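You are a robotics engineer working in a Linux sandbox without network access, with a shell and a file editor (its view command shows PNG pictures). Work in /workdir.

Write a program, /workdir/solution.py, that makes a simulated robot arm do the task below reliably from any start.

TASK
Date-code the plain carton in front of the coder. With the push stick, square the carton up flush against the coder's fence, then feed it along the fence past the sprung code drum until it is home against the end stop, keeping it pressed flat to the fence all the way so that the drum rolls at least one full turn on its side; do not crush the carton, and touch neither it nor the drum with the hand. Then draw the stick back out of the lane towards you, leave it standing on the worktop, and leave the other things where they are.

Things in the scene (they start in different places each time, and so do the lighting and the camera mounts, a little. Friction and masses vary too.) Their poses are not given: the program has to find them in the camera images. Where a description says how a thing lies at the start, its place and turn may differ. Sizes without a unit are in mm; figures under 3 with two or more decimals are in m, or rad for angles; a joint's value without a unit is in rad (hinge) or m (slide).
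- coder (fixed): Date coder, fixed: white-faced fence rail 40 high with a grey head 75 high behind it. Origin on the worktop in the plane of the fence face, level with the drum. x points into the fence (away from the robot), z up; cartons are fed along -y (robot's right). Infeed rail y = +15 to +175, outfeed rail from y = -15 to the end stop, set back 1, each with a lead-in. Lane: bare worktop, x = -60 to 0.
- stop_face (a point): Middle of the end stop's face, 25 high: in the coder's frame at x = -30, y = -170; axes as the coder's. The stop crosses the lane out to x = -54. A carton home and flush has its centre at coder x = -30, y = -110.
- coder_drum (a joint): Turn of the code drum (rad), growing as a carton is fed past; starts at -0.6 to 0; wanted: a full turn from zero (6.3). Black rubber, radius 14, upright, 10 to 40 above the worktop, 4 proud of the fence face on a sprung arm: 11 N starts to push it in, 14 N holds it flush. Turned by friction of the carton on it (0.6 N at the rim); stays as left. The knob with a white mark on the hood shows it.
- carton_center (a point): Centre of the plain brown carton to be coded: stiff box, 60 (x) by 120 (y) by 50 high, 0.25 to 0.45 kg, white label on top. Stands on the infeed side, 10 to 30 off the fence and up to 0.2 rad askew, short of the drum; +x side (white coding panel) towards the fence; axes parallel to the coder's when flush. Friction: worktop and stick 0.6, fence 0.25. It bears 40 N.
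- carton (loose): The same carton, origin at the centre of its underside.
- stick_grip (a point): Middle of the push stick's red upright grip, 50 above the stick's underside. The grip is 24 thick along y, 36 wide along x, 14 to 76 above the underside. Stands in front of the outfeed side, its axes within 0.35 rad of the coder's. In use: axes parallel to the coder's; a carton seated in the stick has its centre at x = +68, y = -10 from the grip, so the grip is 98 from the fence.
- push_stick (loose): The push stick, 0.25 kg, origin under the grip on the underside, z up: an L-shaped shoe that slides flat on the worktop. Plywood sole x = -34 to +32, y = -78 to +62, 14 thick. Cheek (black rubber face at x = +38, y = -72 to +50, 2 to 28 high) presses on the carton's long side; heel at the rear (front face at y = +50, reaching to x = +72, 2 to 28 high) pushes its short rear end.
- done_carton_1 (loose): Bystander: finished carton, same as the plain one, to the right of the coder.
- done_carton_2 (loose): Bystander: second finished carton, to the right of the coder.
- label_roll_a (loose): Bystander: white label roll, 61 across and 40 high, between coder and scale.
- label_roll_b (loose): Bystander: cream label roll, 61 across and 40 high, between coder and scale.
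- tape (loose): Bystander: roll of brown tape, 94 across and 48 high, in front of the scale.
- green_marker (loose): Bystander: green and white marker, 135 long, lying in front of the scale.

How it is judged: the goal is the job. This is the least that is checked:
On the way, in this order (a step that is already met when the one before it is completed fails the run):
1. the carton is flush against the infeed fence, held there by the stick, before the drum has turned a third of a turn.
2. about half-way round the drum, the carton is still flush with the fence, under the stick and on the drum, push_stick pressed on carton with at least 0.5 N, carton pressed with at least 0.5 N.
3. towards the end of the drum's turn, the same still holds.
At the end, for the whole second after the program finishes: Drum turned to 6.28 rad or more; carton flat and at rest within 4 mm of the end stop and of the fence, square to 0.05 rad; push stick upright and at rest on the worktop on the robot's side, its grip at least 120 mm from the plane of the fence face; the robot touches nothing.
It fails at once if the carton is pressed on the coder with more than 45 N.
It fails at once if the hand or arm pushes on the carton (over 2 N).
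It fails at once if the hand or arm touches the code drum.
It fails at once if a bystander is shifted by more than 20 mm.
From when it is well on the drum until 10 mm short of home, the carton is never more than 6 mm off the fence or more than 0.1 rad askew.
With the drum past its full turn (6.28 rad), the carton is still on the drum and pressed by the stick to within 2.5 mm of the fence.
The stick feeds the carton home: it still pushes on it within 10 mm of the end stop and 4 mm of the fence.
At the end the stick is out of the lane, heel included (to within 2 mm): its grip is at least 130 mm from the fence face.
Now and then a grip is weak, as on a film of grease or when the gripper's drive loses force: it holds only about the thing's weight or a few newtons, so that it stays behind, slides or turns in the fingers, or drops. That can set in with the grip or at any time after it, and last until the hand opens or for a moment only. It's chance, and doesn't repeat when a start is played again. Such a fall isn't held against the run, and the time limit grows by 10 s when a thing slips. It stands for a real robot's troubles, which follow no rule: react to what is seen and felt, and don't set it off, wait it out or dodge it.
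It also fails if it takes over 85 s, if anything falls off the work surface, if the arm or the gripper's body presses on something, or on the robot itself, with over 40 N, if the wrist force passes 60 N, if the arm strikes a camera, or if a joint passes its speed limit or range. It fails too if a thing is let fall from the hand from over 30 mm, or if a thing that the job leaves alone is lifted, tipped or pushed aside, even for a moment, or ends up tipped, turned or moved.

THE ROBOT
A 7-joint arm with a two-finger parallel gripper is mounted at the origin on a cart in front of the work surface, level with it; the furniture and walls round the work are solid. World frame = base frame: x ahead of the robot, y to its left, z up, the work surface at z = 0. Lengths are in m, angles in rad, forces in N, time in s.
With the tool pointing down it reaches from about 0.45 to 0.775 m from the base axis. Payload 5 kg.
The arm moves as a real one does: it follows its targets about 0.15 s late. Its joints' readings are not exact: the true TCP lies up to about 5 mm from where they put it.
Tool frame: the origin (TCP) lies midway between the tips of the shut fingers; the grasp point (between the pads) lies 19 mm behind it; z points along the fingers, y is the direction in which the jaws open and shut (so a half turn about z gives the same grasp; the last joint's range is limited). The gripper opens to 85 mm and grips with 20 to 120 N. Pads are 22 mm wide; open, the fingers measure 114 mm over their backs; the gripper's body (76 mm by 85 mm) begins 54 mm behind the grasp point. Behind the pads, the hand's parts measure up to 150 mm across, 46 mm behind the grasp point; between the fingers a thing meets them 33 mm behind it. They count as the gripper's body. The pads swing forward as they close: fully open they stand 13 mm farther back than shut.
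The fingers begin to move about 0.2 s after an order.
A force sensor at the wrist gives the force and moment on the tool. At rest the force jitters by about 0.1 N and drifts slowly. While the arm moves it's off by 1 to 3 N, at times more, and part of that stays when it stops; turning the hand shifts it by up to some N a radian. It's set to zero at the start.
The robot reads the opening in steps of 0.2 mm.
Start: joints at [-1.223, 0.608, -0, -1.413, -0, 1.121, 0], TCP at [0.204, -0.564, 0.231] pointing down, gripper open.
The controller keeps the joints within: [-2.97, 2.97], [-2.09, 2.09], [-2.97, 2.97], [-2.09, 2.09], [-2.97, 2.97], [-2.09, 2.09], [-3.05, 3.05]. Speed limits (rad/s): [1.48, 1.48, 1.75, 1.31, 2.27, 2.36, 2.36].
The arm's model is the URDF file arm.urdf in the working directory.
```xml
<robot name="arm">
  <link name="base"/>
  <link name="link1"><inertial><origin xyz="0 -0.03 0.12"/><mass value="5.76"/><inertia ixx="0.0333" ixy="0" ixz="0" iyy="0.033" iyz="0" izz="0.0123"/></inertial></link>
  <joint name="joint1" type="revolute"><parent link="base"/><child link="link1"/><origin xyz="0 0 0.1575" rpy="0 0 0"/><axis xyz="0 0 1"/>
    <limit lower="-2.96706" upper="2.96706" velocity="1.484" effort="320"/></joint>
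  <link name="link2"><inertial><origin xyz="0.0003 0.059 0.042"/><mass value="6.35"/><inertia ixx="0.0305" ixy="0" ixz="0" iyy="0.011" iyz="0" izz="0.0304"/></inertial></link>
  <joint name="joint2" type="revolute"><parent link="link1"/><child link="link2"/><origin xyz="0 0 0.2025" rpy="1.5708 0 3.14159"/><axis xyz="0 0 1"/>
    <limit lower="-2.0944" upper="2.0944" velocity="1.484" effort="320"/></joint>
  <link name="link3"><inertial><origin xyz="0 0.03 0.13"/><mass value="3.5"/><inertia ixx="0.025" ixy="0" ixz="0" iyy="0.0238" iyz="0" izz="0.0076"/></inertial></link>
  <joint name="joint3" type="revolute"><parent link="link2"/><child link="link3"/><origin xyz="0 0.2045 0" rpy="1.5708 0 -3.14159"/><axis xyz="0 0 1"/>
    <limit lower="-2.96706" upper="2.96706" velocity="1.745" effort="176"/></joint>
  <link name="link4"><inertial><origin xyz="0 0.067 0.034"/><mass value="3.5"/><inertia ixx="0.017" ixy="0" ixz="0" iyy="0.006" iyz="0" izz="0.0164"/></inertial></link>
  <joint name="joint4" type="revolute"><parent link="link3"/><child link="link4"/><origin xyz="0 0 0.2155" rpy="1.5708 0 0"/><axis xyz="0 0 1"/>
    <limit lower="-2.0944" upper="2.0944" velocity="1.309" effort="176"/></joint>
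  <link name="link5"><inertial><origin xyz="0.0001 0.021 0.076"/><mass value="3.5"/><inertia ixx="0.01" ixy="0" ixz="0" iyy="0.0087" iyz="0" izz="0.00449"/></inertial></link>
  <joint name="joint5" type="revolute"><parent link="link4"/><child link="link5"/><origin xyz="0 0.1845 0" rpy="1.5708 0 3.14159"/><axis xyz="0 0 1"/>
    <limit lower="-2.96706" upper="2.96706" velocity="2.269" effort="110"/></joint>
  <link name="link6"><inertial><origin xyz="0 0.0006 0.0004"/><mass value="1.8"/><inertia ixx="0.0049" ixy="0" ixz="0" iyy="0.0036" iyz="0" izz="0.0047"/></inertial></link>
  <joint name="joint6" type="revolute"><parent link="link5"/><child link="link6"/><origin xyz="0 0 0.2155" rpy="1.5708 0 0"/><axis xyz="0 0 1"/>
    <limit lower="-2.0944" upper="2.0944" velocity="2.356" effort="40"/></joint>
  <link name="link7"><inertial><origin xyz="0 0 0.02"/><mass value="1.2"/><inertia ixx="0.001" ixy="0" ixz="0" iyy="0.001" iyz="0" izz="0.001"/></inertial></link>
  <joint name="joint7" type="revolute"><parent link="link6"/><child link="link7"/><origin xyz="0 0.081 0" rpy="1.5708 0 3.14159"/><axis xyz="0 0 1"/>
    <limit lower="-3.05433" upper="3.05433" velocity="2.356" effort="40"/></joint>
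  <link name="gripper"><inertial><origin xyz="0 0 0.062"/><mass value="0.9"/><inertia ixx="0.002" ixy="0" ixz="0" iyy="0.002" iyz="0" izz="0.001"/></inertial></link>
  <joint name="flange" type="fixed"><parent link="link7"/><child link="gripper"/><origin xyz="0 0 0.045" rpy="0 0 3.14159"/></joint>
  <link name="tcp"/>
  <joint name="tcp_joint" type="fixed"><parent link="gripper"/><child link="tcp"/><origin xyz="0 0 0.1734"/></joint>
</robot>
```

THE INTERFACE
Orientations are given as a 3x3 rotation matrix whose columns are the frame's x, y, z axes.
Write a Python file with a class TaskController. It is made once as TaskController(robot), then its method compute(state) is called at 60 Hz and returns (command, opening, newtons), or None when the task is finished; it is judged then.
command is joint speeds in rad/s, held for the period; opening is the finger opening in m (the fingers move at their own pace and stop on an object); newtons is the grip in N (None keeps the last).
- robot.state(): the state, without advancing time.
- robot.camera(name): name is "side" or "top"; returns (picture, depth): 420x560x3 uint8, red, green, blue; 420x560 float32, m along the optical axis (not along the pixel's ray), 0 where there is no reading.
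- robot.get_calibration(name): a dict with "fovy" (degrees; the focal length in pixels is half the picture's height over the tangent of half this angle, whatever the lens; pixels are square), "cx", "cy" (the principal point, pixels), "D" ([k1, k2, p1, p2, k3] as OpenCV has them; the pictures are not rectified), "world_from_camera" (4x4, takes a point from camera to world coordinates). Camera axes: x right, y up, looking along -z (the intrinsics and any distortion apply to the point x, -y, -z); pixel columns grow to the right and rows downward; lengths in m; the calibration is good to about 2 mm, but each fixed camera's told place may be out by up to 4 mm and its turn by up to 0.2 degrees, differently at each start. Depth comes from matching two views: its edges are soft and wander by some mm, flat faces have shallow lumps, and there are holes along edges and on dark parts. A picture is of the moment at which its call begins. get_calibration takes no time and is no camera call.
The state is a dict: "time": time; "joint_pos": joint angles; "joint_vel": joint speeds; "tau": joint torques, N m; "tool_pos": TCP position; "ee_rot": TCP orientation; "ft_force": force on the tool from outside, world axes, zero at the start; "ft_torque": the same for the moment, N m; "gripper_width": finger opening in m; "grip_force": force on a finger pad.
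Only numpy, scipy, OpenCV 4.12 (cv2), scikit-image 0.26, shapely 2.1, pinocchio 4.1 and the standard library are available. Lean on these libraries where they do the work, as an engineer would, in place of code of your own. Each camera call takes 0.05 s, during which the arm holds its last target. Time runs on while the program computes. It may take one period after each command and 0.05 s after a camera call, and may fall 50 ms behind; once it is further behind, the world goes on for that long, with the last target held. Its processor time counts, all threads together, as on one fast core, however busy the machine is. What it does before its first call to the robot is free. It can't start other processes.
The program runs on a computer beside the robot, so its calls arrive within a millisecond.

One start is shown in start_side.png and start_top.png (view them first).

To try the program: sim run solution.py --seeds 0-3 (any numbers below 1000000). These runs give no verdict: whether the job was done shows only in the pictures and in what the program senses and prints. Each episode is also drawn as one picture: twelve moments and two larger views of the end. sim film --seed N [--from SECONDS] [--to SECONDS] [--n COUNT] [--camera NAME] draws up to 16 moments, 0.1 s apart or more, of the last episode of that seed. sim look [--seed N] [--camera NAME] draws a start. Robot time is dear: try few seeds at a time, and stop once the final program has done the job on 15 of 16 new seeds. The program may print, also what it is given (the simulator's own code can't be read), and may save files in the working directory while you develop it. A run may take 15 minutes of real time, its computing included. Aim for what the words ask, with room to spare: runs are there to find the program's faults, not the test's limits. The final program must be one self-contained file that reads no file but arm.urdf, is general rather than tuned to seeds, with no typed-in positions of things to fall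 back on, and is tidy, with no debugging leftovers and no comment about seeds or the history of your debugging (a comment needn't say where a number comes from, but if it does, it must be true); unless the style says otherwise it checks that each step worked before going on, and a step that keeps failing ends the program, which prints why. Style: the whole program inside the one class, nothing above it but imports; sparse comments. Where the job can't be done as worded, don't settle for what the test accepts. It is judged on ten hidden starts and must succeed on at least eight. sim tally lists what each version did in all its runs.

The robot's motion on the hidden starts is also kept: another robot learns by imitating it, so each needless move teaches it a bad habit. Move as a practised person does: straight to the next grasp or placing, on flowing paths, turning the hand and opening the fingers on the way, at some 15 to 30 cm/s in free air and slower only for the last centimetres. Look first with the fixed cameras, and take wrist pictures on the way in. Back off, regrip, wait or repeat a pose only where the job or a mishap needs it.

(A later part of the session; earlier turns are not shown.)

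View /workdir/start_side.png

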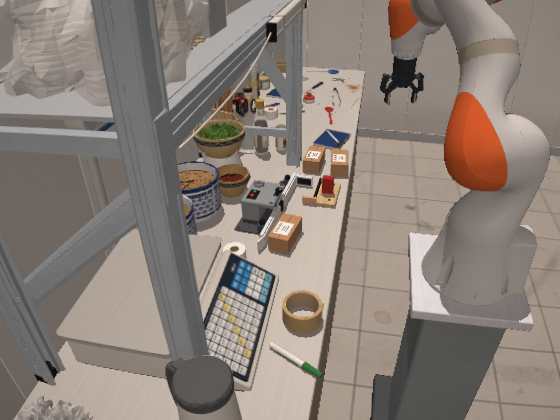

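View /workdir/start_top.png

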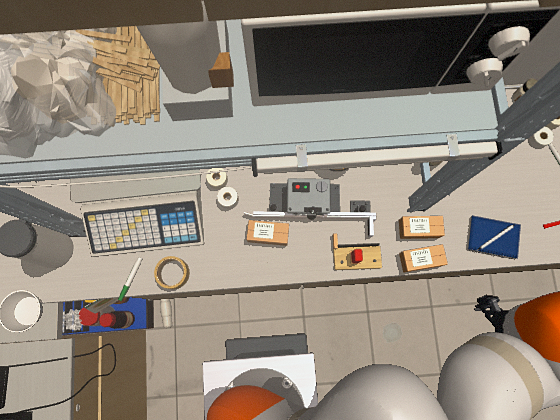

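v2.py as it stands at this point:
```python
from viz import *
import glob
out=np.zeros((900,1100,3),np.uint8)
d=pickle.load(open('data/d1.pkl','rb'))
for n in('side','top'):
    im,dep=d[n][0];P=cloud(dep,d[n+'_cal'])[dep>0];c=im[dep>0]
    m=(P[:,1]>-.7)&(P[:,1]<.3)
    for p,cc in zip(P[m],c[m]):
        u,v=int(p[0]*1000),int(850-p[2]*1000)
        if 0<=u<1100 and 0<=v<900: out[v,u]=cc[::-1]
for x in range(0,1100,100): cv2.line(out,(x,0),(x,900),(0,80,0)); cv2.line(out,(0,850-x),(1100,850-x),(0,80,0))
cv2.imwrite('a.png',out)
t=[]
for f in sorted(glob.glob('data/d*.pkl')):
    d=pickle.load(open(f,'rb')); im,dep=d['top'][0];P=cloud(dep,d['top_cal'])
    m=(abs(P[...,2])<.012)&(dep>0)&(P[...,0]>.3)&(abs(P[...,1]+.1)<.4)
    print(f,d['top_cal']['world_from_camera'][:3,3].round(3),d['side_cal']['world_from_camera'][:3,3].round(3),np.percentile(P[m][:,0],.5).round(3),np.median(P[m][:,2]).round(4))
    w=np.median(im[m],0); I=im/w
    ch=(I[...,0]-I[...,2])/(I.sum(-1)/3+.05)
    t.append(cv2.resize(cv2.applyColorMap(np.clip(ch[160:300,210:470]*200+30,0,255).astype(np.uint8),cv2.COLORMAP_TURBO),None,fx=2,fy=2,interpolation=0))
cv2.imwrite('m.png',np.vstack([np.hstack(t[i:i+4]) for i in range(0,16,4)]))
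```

```bash
cd /workdir; cat > solution.py <<'E'
import cv2
import numpy as np
import pinocchio as pin
import shapely
from scipy import interpolate, ndimage, optimize


class TaskController:
    """Feeds a carton past the date coder with the push stick.

    Planar poses are (x, y, yaw). The hand's pose is (x, y, z, yaw, pitch) of its grasp point.
    All of them are in the coder's frame unless named otherwise.
    """

    class Failure(Exception):
        pass

    DT = 1 / 60
    # Boxes as (x0, x1, y0, y1, z0, z1).
    CARTON = (-.030, .030, -.060, .060, 0, .050)
    SOLE = (-.034, .032, -.078, .062, 0, .014)
    CHEEK = (.030, .038, -.072, .050, .002, .028)
    HEEL = (.028, .072, .050, .062, .002, .028)
    GRIP = (-.018, .018, -.012, .012, .014, .076)
    CODER = ((0, .016, -.186, .175, 0, .040), (-.054, 0, -.184, -.170, 0, .030), (.010, .110, -.050, .070, 0, .075))
    FLUSH_X, HOME_Y = -.098, -.100  # the grip's place with the carton flush and home
    GRASP_Z, HOVER_Z, CARRY_LIFT = .054, .125, .003
    OPEN, GRIP_FORCE = .060, 100.
    PRESS, LIGHT_PRESS, STOP_FORCE = 23., 12., 8.
    WRIST_BACK, WRIST_MIN_RADIUS = .2804, .422
    ATTEMPTS = 4

    def __init__(self, robot):
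        self.robot = robot
        self.model = pin.buildModelFromUrdf("arm.urdf")
        self.data = self.model.createData()
        self.tcp = self.model.getFrameId("tcp")
        self.opening = self.OPEN
        self.job = self.run()
        self.q = None

    def compute(self, state):
        self.state = state
        if self.q is None:
            self.q = np.array(state["joint_pos"])
        try:
            next(self.job)
        except StopIteration:
            return None
        except self.Failure as why:
            print("Stopped:", why)
            return None
        speed = (self.solve(self.hand, self.swivel, self.q) - self.q) / self.DT
        speed /= max(1, np.max(np.abs(speed) / self.model.velocityLimit) / .85)
        self.q = self.q + speed * self.DT
        return speed, self.opening, self.GRIP_FORCE

    # ---- the job ----

    def run(self):
        self.survey()
        carton, stick = self.first_seen
        for _ in range(self.ATTEMPTS):
            fault = yield from self.attempt(carton, stick)
            if fault:
                print("Taking a new grip:", fault)
            yield from self.let_go()
            carton, stick = self.look_again()
            if not self.is_home(carton):
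                fault = fault or "the carton is not home"
            elif stick[0] - carton[0] > -.103:
                fault = fault or "the stick is still in the lane"
            else:
                return
        raise self.Failure(fault)

    def attempt(self, carton, stick):
        """Does what is left of the job with one grip; returns what went wrong, if anything."""
        home = self.is_home(carton)
        route = stick[None] if home else self.plan_route(carton, stick)
        fault = yield from self.pick(stick, route)
        if not fault and not home:
            fault = (yield from self.carry(route)) or (yield from self.square()) or (yield from self.feed())
        return fault or (yield from self.withdraw(stick[0] - carton[0] + .068 if home else 0))

    @staticmethod
    def is_home(carton):
        return abs(carton[0] + .030) < .007 and carton[1] < -.104 and abs(carton[2]) < .08

    def pick(self, stick, route):
        yaw, pitch, swivel = self.choose_grasp(stick, route)
        self.yaw_offset = yaw - stick[2]
        goal = np.array([*stick[:2], self.GRASP_Z, yaw, pitch])
        above, high = goal.copy(), goal.copy()
        above[2], high[2] = .095, max(self.HOVER_Z, min(self.hand[2], .17))
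        path = self.spline([self.hand, (self.hand + high) / 2, high, above, goal])
        path = self.timed(path, .30, 1., self.slow_end(path, .02, .06))
        swivels = self.swivel + (swivel - self.swivel) * self.ease(len(path))
        for self.hand, self.swivel in zip(path, swivels):
            yield
            if self.hand[2] > .11:
                self.tare = self.force()
            elif self.force()[2] - self.tare[2] > 15:
                return "the hand met something on the way down"
        yield from self.wait(.05)
        self.opening = 0.
        held = 0
        for _ in range(90):
            yield
            held = held + 1 if self.holding() else 0
            if held >= 6:
                return None
        return "the stick is not in the fingers"

    def holding(self):
        return abs(self.state["gripper_width"] - .024) < .003 and self.state["grip_force"] > 25

    def carry(self, route):
        """Takes the stick round behind the carton and brings the carton up to the fence."""
        along = self.arc(np.c_[route[:, :2], 0 * route[:, 0], route[:, 2]])
        left = along[-1] - along
        lift = self.CARRY_LIFT * np.clip(np.minimum(along / .008, left / .02), 0, 1)
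        path = np.c_[route[:, :2], self.GRASP_Z + lift, route[:, 2] + self.yaw_offset, 0 * lift + self.hand[4]]
        path = self.timed(path, .20, .5, self.slow_end(path, .035, .05), end_speed=.012)
        swivels = self.swivel * (1 - self.ease(len(path)))
        recent = [self.force()]
        for pose, self.swivel in zip(path, swivels):
            self.hand = pose.copy()
            yield
            recent = recent[-11:] + [self.force()]
            if self.hand[2] > self.GRASP_Z + .95 * self.CARRY_LIFT:
                self.tare = np.mean(recent, axis=0)
            if not self.holding():
                return "the stick slipped on the way"
            if np.hypot(*(self.force() - self.tare)[:2]) > 15:
                return None if self.actual()[0] > self.FLUSH_X - .015 else "the stick met something on the way"
        return None

    def comply(self, press, feed_speed):
        """One period of pressing on the fence, riding on the worktop and feeding; returns the load."""
        load = self.force() - self.tare
        self.hand[0] += self.DT * np.clip(.0006 * (press + load[0]), -.02, .012)
        self.hand[1] -= self.DT * feed_speed
        self.hand[2] += self.DT * .0003 * (load[2] - np.clip(load[2], -8, 6))
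        return load

    def square(self):
        steady = 0
        for _ in range(300):
            load = self.comply(self.PRESS, 0)
            self.hand[3] += self.DT * np.clip(.03 * self.twist(load, -.010), -.03, .03)
            yield
            if not self.holding() or self.actual()[0] > self.FLUSH_X + .014:
                return "the stick gave way while squaring"
            steady = steady + 1 if -load[0] > .8 * self.PRESS else 0
            if steady >= 6:
                return None
        return "the carton did not come up against the fence"

    def twist(self, load, centre):
        """Moment about the upright that is left with the pressure centred at y = centre on the cheek."""
        return load[5] + centre * load[0] - .045 * load[1]

    def feed(self):
        start_x = self.actual()[0]
        speed, drag, slack = 0., 0., 0
        for _ in range(900):
            y = self.actual()[1]
            press = np.interp(y, [-.082, -.066], [self.LIGHT_PRESS, self.PRESS])
            wanted = np.interp(self.hand[1], [self.HOME_Y + .008, self.HOME_Y + .025], [.010, .06])
            speed = min(wanted, speed + .2 * self.DT)
            load = self.comply(press, speed)
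            yield
            slack = slack + 1 if -load[0] < .4 * press else 0
            if not self.holding() or slack > 5 or self.actual()[0] > start_x + .008:
                return "the stick slipped while feeding"
            if y > self.HOME_Y + .016:
                drag = load[1]
                if load[1] > 35:
                    return "the carton jammed"
            elif load[1] > 2.5 - .25 * load[0] + self.STOP_FORCE:
                return None
            if y < self.HOME_Y - .02:
                break
        return "the end stop was not felt"

    def withdraw(self, done):
        """Draws the stick out of the lane; done is how far out (negative) it already is."""
        start = self.hand.copy()
        room = self.to_coder([self.edge + .015, self.to_world(start)[1]])[0]
        x = self.actual()[0] - done - np.clip(self.FLUSH_X - room, .040, .050)
        shifts = [(0, 0), (-.004, .004), (-.010, .008), (x - start[0], .009)]
        path = self.spline([start + [dx, dy, 0, 0, 0] for dx, dy in shifts])
        for self.hand in self.timed(path, .15, .6):
            yield
        yield from self.wait(.15)
        return None

    def let_go(self):
        self.opening = self.OPEN
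        for _ in range(60):
            yield
            if self.state["gripper_width"] > .036:
                break
        top = self.hand.copy()
        top[2] = max(top[2], self.HOVER_Z) + .005
        for self.hand in self.timed(np.linspace(self.hand, top, 50), .25, 1.):
            yield
        yield from self.wait(.2)

    def wait(self, seconds):
        for _ in range(round(seconds / self.DT)):
            yield

    # ---- planning ----

    def plan_route(self, carton, stick):
        """Poses of the stick from where it stands to just short of holding the carton flush."""
        corners = self.place(carton, self.corners(self.CARTON))
        near, rear = corners[:, 0].min(), corners[:, 1].max()
        seat_y = carton[1] + .010
        last = np.array([self.FLUSH_X - .006, seat_y - .005, 0])
        heel = self.place(stick, [[.072, .050]])[0]
        if heel[1] > rear - .010 and heel[0] > near and abs(stick[2]) < .4:
            last[:2] = max(last[0], stick[0] + .001), min(seat_y, stick[1])
            return np.linspace(stick, last, 50)

        entry = np.array([near - .054, rear - .036, 0])
        hook = [[near - .044, rear - .040, 0], [min(near - .036, last[0] - .003), seat_y - .002, 0], last]
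        distance = self.clearance_map(carton)
        shoe = shapely.union_all([shapely.box(b[0], b[2], b[1], b[3]) for b in (self.SOLE, self.CHEEK, self.HEEL)])
        outline = shapely.get_coordinates(shoe.exterior.segmentize(.016))
        basis = self.spline(np.eye(12), 60)
        checked = basis[basis[:, -2] < .05]

        def clearance(poses):
            c, s = np.cos(poses[:, 2:]), np.sin(poses[:, 2:])
            return distance(poses[:, :1] + c * outline[:, 0] - s * outline[:, 1],
                            poses[:, 1:2] + s * outline[:, 0] + c * outline[:, 1])

        def control(free, goal):
            return np.vstack([stick, free.reshape(-1, 3), np.vstack([entry, hook]) + [0, 0, goal]])

        def cost(free, goal):
            points = control(free, goal)
            poses = checked @ points
            scaled = points * [1, 1, .08]
            overhang = np.maximum(self.edge + .025 - self.to_world(poses)[:, 0], 0)
            crowding = np.linalg.norm(np.maximum(.012 - clearance(poses), 0), axis=1)
            return np.r_[np.diff(scaled, 2, axis=0).ravel(), .3 * np.diff(scaled, axis=0).ravel(),
                         3 * crowding, .5 * overhang]

        goals = [0.] if abs(stick[2]) < 2.2 else [0., 2 * np.pi * np.sign(stick[2])]
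        fits = []
        for goal in goals:
            wide = near - .075
            guess = np.linspace(stick, entry + [0, 0, goal], 9)[1:-1]
            guess[1:, 0] = np.minimum(guess[1:, 0], wide)
            fit = optimize.least_squares(cost, guess.ravel(), args=(goal,), x_scale=np.tile([1, 1, 12], 7),
                                         ftol=1e-2, max_nfev=25)
            fits.append((fit.cost, control(fit.x, goal)))
        points = min(fits, key=lambda f: f[0])[1]
        self.route_clearance = clearance(checked @ points)[3:].min()
        if self.route_clearance < .001:
            raise self.Failure("there is no clear way for the stick to get behind the carton")
        return self.spline(points)

    def clearance_map(self, carton):
        """Signed distance from the carton, the coder and the bystanders, as a function of x and y."""
        cell, origin = .002, np.array([-.32, -.36])
        taken = np.zeros((190, 360), np.uint8)
        i, j = np.round((self.clutter - origin) / cell).astype(int).T
        inside = (i >= 0) & (i < 190) & (j >= 0) & (j < 360)
        taken[i[inside], j[inside]] = 1
        taken = cv2.morphologyEx(taken, cv2.MORPH_CLOSE, np.ones((5, 5), np.uint8))
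        drum = (-.004, .024, -.014, .014, 0, .04)
        for pose, box in [(carton, self.CARTON)] + [((0, 0, 0), b) for b in (drum, *self.CODER)]:
            polygon = (self.place(pose, self.corners(box))[:, :2] - origin)[:, ::-1] / cell
            cv2.fillConvexPoly(taken, cv2.convexHull(np.int32(np.round(polygon * 16))), 1, shift=4)
        field = cell * (cv2.distanceTransform(1 - taken, cv2.DIST_L2, 5) - cv2.distanceTransform(taken, cv2.DIST_L2, 5))
        return lambda x, y: ndimage.map_coordinates(field, [(x - origin[0]) / cell, (y - origin[1]) / cell],
                                                    order=1, mode="nearest")

    def choose_grasp(self, stick, route):
        """Hand yaw, pitch and elbow swivel that keep the wrist within reach and joint 7 within range."""
        # The last joint is to end near the middle of its range.
        turns = np.round(route[-1, 2] / (2 * np.pi)) * 2 * np.pi
        yaw = stick[2] - turns

        def shortfall(poses, pitch):
            wrist = poses[:, :2] + self.WRIST_BACK * np.sin(pitch) * np.c_[np.cos(poses[:, 2]), np.sin(poses[:, 2])]
            return max(0, self.WRIST_MIN_RADIUS + .003 - np.hypot(*self.to_world(wrist).T).min())

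        pitch = min(np.arange(0, .25, .02), key=lambda p: 5 * shortfall(route[:1], p) + shortfall(route, p) + .01 * p)
        azimuth = np.arctan2(*self.to_world(stick)[1::-1])
        last_joint = azimuth - yaw - self.coder[2]
        swivel = 1.3 * (last_joint - np.clip(last_joint, -2.85, 2.85))
        return yaw, pitch, swivel

    @staticmethod
    def spline(points, count=200):
        knots = np.r_[0, 0, 0, np.linspace(0, 1, len(points) - 2), 1, 1, 1]
        return interpolate.BSpline(knots, np.array(points), 3)(np.linspace(0, 1, count))

    @staticmethod
    def ease(count):
        return .5 - .5 * np.cos(np.linspace(0, np.pi, count))

    @staticmethod
    def arc(path):
        steps = np.diff(path, axis=0) * [1, 1, 1, .14, .3][:path.shape[1]]
        return np.r_[0, np.cumsum(np.linalg.norm(steps, axis=1) + 1e-9)]

    def slow_end(self, path, length, speed):
        along = self.arc(path)
        return np.where(along[-1] - along < length, speed, np.inf)

    def timed(self, path, speed, accel, cap=np.inf, end_speed=0.):
        """Resamples a path at the control rate, within limits on speed and acceleration."""
        along = self.arc(path)
        step = np.diff(along)
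        bend = np.gradient(np.gradient(path[:, :2], along, axis=0), along, axis=0)
        v = np.minimum(np.minimum(speed, cap), np.sqrt(.5 * accel / (np.linalg.norm(bend, axis=1) + 1e-6)))
        v[0], v[-1] = 0, end_speed
        for i in range(1, len(v)):
            v[i] = min(v[i], np.sqrt(v[i - 1] ** 2 + 2 * accel * step[i - 1]))
        for i in range(len(v) - 2, -1, -1):
            v[i] = min(v[i], np.sqrt(v[i + 1] ** 2 + 2 * accel * step[i]))
        times = np.r_[0, np.cumsum(2 * step / (v[1:] + v[:-1]))]
        ticks = np.linspace(0, times[-1], int(times[-1] / self.DT) + 2)[1:]
        return interpolate.PchipInterpolator(times, path)(ticks)

    # ---- the arm ----

    def solve(self, hand, swivel, q):
        """Joint angles for a hand pose, with joint 3 at the given swivel."""
        point = self.to_world(hand[:3], planar=False)
        turn = pin.rpy.rpyToMatrix(np.pi, hand[4], hand[3] + self.coder[2])
        wrist = (point - self.WRIST_BACK * turn[:, 2])[:2]
        radius = np.linalg.norm(wrist)
        # Too near the base, the hand leans outwards and rises to keep the stick off the worktop.
        lean = max(0, self.WRIST_MIN_RADIUS - radius) / self.WRIST_BACK
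        turn = pin.exp3(lean * np.array([-wrist[1], wrist[0], 0]) / radius) @ turn
        point = point + .019 * turn[:, 2] + [0, 0, .08 * lean]
        q = q.copy()
        q[2] = swivel
        free = [0, 1, 3, 4, 5, 6]
        for _ in range(3):
            jacobian = pin.computeFrameJacobian(self.model, self.data, q, self.tcp, pin.LOCAL_WORLD_ALIGNED)
            now = pin.updateFramePlacement(self.model, self.data, self.tcp)
            error = np.r_[point - now.translation, pin.log3(turn @ now.rotation.T)]
            q[free] += np.linalg.solve(jacobian[:, free], error)
        return np.clip(q, self.model.lowerPositionLimit + .02, self.model.upperPositionLimit - .02)

    def actual(self):
        return self.to_coder(self.state["tool_pos"] - .019 * self.state["ee_rot"][:, 2])

    def force(self):
        """Force and moment on the tool, in the coder's axes."""
        return self.place((0, 0, -self.coder[2]), [self.state["ft_force"], self.state["ft_torque"]]).ravel()

    # ---- geometry ----

    @staticmethod
    def place(pose, points):
        c, s = np.cos(pose[2]), np.sin(pose[2])
        points = np.array(points, float)
        points[..., :2] = points[..., :2] @ [[c, s], [-s, c]] + pose[:2]
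        return points

    @classmethod
    def seen_from(cls, pose, points):
        return cls.place((0, 0, -pose[2]), cls.place((-pose[0], -pose[1], 0), points))

    def to_world(self, points, planar=True):
        return self.place(self.coder, points)

    def to_coder(self, points):
        return self.seen_from(self.coder, points)

    @staticmethod
    def corners(box):
        return np.array([(x, y, z) for x in box[:2] for y in box[2:4] for z in box[4:]])

    # ---- vision ----

    def survey(self):
        shot, self.first_side = self.robot.camera("top"), self.robot.camera("side")
        view = self.view("top", shot)
        self.coder = self.find_coder(view)
        points = self.to_coder(view["points"])
        worktop = view["worktop"] & (np.abs(points[..., 1]) < .3)
        self.edge = np.percentile(view["points"][worktop, 0], .3)
        self.first_seen = carton, stick = self.find_things(view)
        clutter = view["valid"] & (points[..., 2] > .02) & (points[..., 2] < .15)
        clutter = ndimage.binary_opening(clutter) & (points[..., 0] < -.02)
        for pose, (x0, x1, y0, y1) in ((carton, self.CARTON[:4]), (stick, (-.034, .072, -.078, .062))):
            x, y = np.moveaxis(self.seen_from(pose, points[..., :2]), -1, 0)
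            clutter &= (x < x0 - .012) | (x > x1 + .012) | (y < y0 - .012) | (y > y1 + .012)
        self.clutter = points[clutter, :2]
        self.side_bias = None
        axis = self.state["ee_rot"][:, 0]
        self.hand = np.r_[self.actual(), np.arctan2(axis[1], axis[0]) - self.coder[2], 0]
        self.swivel = self.q[2]

    def look_again(self):
        """Carton and stick from the side camera, which sees under the arm, matched to the top camera."""
        seen = self.find_things(self.view("side", self.robot.camera("side")))
        if self.side_bias is None:
            self.side_bias = np.mean(self.find_things(self.view("side", self.first_side)) - self.first_seen, axis=0)
        return seen - [*self.side_bias[:2], 0]

    def view(self, name, shot):
        picture, depth = shot
        cal = self.robot.get_calibration(name)
        h, w = depth.shape
        focal = h / 2 / np.tan(np.radians(cal["fovy"]) / 2)
        lens = np.array([[focal, 0, cal["cx"]], [0, focal, cal["cy"]], [0, 0, 1]])
        turn, eye = cal["world_from_camera"][:3, :3] * [1, -1, -1], cal["world_from_camera"][:3, 3]
        flat = cv2.initInverseRectificationMap(lens, cal["D"], None, np.eye(3), (w, h), cv2.CV_32FC2)[0]
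        rays = np.dstack([flat, np.ones((h, w))]) @ turn.T
        points = eye + rays * depth[..., None]
        near = (depth > 0) & (points[..., 0] > .25) & (np.hypot(points[..., 0], points[..., 1]) < .85)
        # The worktop is at z = 0, which gives the depth's scale error.
        level = np.median(points[near & (np.abs(points[..., 2]) < .02), 2])
        points = eye + (points - eye) * eye[2] / (eye[2] - level)
        worktop = near & (np.abs(points[..., 2]) < .006)
        r, g, b = cv2.split(np.float32(picture / np.median(picture[worktop], axis=0)))
        light = (r + g + b) / 3

        def project(world):
            return cv2.projectPoints((world - eye) @ turn, np.zeros(3), np.zeros(3), lens, cal["D"])[0][:, 0]

        return dict(points=points, valid=near, worktop=worktop, project=project, light=light,
                    at_height=lambda z, pixels: eye + rays[pixels] * (z - eye[2]) / rays[pixels][..., 2:],
                    warm=np.clip(((r - b) / (light + .05) - .12) / .2, 0, 1),
                    red=np.clip(((r - g) / (r + .05) - .4) / .2, 0, 1))

    def coder_height(self, points):
        x, y = points[..., 0], points[..., 1]
        return np.max([z * (.5 + .5 * np.tanh(np.min([x - x0, x1 - x, y - y0, y1 - y], axis=0) / .005))
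                       for x0, x1, y0, y1, _, z in self.CODER], axis=0)

    def find_coder(self, view):
        """World pose of the coder, from its relief: a search over the worktop, then a fit."""
        brown = ndimage.binary_dilation(ndimage.binary_fill_holes(view["warm"] > .5), iterations=2)
        points = view["points"][view["valid"] & ~brown]
        points = points[(points[:, 2] > -.015) & (points[:, 2] < .11)]
        cell, origin, shape = .005, np.array([.25, -.75]), (120, 300)
        grid = dict(bins=shape, range=np.c_[origin, origin + cell * np.array(shape)])
        count = np.histogram2d(*points[:, :2].T, **grid)[0]
        relief = np.float32(np.histogram2d(*points[:, :2].T, weights=points[:, 2], **grid)[0] / np.maximum(count, 1))
        patch = np.moveaxis(np.mgrid[-24:25, -42:43], 0, -1) * cell
        matches = []
        for yaw in np.arange(-.48, .49, .04):
            local = self.seen_from((0, 0, yaw), patch)
            model = np.float32(self.coder_height(local) * (local[..., 0] < .05))
            mask = np.float32((local[..., 0] < .05) & (local[..., 0] > -.06))
            score = np.nan_to_num(cv2.matchTemplate(relief, model, cv2.TM_CCOEFF_NORMED, mask=mask), posinf=0)
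            score[score > 1] = 0
            _, best, _, (j, i) = cv2.minMaxLoc(score)
            matches.append((best, *(origin + cell * np.array([i + 24.5, j + 42.5])), yaw))
        score, *pose = max(matches)
        self.coder_score = score
        if score < .6:
            raise self.Failure("the coder was not found")
        x, y, _ = self.seen_from(pose, points).T
        points = points[(np.abs(y) < .2) & (x < .05) & (x > np.where(y < -.14, -.065, -.012))]
        return optimize.least_squares(lambda p: self.coder_height(self.seen_from(p, points)) - points[:, 2], pose,
                                      loss="soft_l1", f_scale=.005, x_scale=[1, 1, 8]).x

    def find_things(self, view):
        """Poses of the carton and the stick, by fitting their outlines to the brown and the red pixels."""
        x, y, z = np.moveaxis(self.to_coder(view["points"]), -1, 0)
        ahead = view["valid"] & (x < 0) & (x > -.26) & (y > -.19) & (y < .27)
        warm = np.maximum(view["warm"], ndimage.binary_erosion(ndimage.binary_fill_holes(view["warm"] > .3)))
        red = view["red"] > .5
        grip = self.largest(red & ndimage.binary_dilation(ahead & (z > .04) & (z < .09), iterations=3), 30, "stick")
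        lid = ahead & (warm > .5) & (z > .036) & (z < .065) & ~ndimage.binary_dilation(grip, iterations=3)
        lid = self.largest(lid, 150, "carton")
        carton = np.r_[self.to_coder(view["at_height"](.05, lid))[:, :2].mean(axis=0), 0]
        stick = np.r_[self.to_coder(view["at_height"](.05, grip))[:, :2].mean(axis=0), 0]

        def window(pose, reach):
            spots = view["project"](self.to_world(self.corners((*(pose[0] + reach), *(pose[1] + reach), 0, .05))))
            mask = np.zeros(warm.shape, np.uint8)
            return cv2.fillConvexPoly(mask, cv2.convexHull(np.int32(spots)), 1) > 0

        pixels = np.nonzero(window(carton, np.array([-.075, .075])) | window(stick, np.array([-.1, .1])))
        spots = np.float32([pixels[1], pixels[0]])
        # Black parts (cheek, fingers) and the worktop's brown rim tell nothing.
        weight = np.clip((view["light"][pixels] - .1) / .15, 0, 1) * (view["at_height"](0, pixels)[:, 0] > self.edge)
        seen_warm, seen_red = warm[pixels], view["red"][pixels]

        def cover(pose, box, blur):
            hull = cv2.convexHull(np.float32(view["project"](self.to_world(self.place(pose, self.corners(box))))))[:, 0]
            side = np.roll(hull, -1, axis=0) - hull
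            normal = side[:, ::-1] * np.float32([-1, 1]) / np.linalg.norm(side, axis=1, keepdims=True)
            inside = (normal @ spots - (normal * hull).sum(axis=1, keepdims=True)).min(axis=0)
            return np.clip(.5 + inside / blur, 0, 1)

        def misfit(pose, carton_cover, blur):
            handle = cover(pose, self.GRIP, blur)
            brown = np.max([carton_cover, handle, cover(pose, self.SOLE, blur), cover(pose, self.HEEL, blur)], axis=0)
            return np.r_[weight * (brown - seen_warm), weight * (handle - seen_red)]

        def refine(residual, pose):
            return optimize.least_squares(lambda p: residual(pose + (p - 1) * [1, 1, 15]), np.ones(3), diff_step=2e-4,
                                          x_scale=.01, ftol=2e-3, xtol=None, method="trf", max_nfev=12).x * [1, 1, 15] - [1, 1, 15] + pose

        box = cover(carton, self.CARTON, 4)
        stick[2] = min(np.arange(-np.pi, np.pi, .2), key=lambda a: np.sum(misfit([*stick[:2], a], box, 4) ** 2))
        for blur in (4, 1.5):
            box = cover(carton, self.CARTON, blur)
            stick = refine(lambda p: misfit(p, box, blur), stick)
            shoe = np.max([cover(stick, b, blur) for b in (self.GRIP, self.SOLE, self.HEEL)], axis=0)
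            carton = refine(lambda p: weight * (np.maximum(cover(p, self.CARTON, blur), shoe) - seen_warm), carton)
        stick[2] = (stick[2] + np.pi) % (2 * np.pi) - np.pi
        return np.array([carton, stick])

    def largest(self, mask, least, name):
        labels, _ = ndimage.label(mask)
        sizes = np.bincount(labels[mask], minlength=1)
        if sizes.max() < least:
            raise self.Failure(f"the {name} was not found")
        return labels == sizes.argmax()
E
cat > off.py <<'E'
import pickle,glob,time,cv2,numpy as np,sys
from solution import TaskController as T
np.set_printoptions(precision=4,suppress=True,linewidth=200)
cv2.setNumThreads(1)
class R:
    def __init__(s,d): s.d=d
    def camera(s,n): return s.d[n][0]
    def get_calibration(s,n): return s.d[n+'_cal']
tiles=[]
for f in sorted(glob.glob(sys.argv[1] if len(sys.argv)>1 else 'data/d*.pkl')):
    d=pickle.load(open(f,'rb'));c=T(R(d));c.state=d['state'];c.q=d['state']['joint_pos']
    t=time.process_time();c.survey();t1=time.process_time()
    ca,st=c.first_seen
    try: route=c.plan_route(ca,st)
    except T.Failure as e: print(e); route=st[None]
    t2=time.process_time();g=c.choose_grasp(st,route)
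    c.look_again();sd=c.find_things(c.view('side',c.first_side))-c.first_seen
    w=c.to_world(route)
    print(f[5:-4],c.coder,'%.2f'%c.coder_score,ca,st,'clr %.4f'%c.route_clearance,'edge %.3f'%(w[:,0].min()-c.edge),'g',np.array(g),'t %.2f %.2f'%(t1-t,t2-t1),'\n     side',sd.ravel())
    v=c.view('top',d['top'][0]);im=cv2.resize(d['top'][0][0][...,::-1],None,fx=3,fy=3,interpolation=cv2.INTER_CUBIC)
    def dr(p,b,col):
        u=v['project'](c.to_world(c.place(p,c.corners(b))))*3+1
        cv2.polylines(im,[cv2.convexHull(np.int32(u*8))],True,col,1,cv2.LINE_AA,3)
    for p in route[::18]:
        for b in (c.SOLE,c.HEEL): dr(p,(*b[:4],0,.001),(255,120,0))
    dr(ca,c.CARTON,(0,255,0))
    for b in (c.SOLE,c.HEEL,c.GRIP): dr(st,b,(0,255,0))
    for b in c.CODER: dr((0,0,0),b,(0,0,255))
    for u in v['project'](c.to_world(np.c_[c.clutter[::5],0*c.clutter[::5,0]+.03]))*3: cv2.circle(im,np.int32(u),1,(255,0,255))
    cv2.polylines(im,[np.int32(v['project'](c.to_world(route*[1,1,0]))*3)],False,(0,0,0),2)
    u,vv=np.int32(v['project'](c.to_world([[0,0,0]]))[0]*3); tiles.append(im[vv-50:vv+280,u-270:u+260])
while len(tiles)%4: tiles.append(tiles[0]*0)
cv2.imwrite('m.png',np.vstack([np.hstack(tiles[i:i+4]) for i in range(0,len(tiles),4)]))
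E
OMP_NUM_THREADS=1 OPENBLAS_NUM_THREADS=1 python off.py
```

View /workdir/m.png

```text
there is no clear way for the stick to get behind the carton
d0 [ 0.5311 -0.169   0.1084] 0.92 [-0.0546  0.1247 -0.0378] [-0.1347 -0.1338 -0.071 ] clr -0.0220 edge 0.055 g [-0.071  0.     0.   ] t 0.57 0.04 
     side [ 0.0009 -0.0067  0.012   0.0006 -0.0092  0.0168]
there is no clear way for the stick to get behind the carton
d1 [ 0.5491 -0.16   -0.1031] 0.91 [-0.0477  0.1384  0.0908] [-0.1305 -0.0986 -0.0978] clr -0.0172 edge 0.049 g [-0.0978  0.      0.    ] t 0.44 0.02 
     side [-0.007   0.0076  0.0062 -0.0054  0.0088  0.0406]
there is no clear way for the stick to get behind the carton
Traceback (most recent call last):
  File "/workdir/off.py", line 17, in <module>
    c.look_again();sd=c.find_things(c.view('side',c.first_side))-c.first_seen
    ~~~~~~~~~~~~^^
  File "/workdir/solution.py", line 408, in look_again
    seen = self.find_things(self.view("side", self.robot.camera("side")))
  File "/workdir/solution.py", line 478, in find_things
    grip = self.largest(red & ndimage.binary_dilation(ahead & (z > .04) & (z < .09), iterations=3), 30, "stick")
  File "/workdir/solution.py", line 525, in largest
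    raise self.Failure(f"the {name} was not found")
solution.TaskController.Failure: the stick was not found
```

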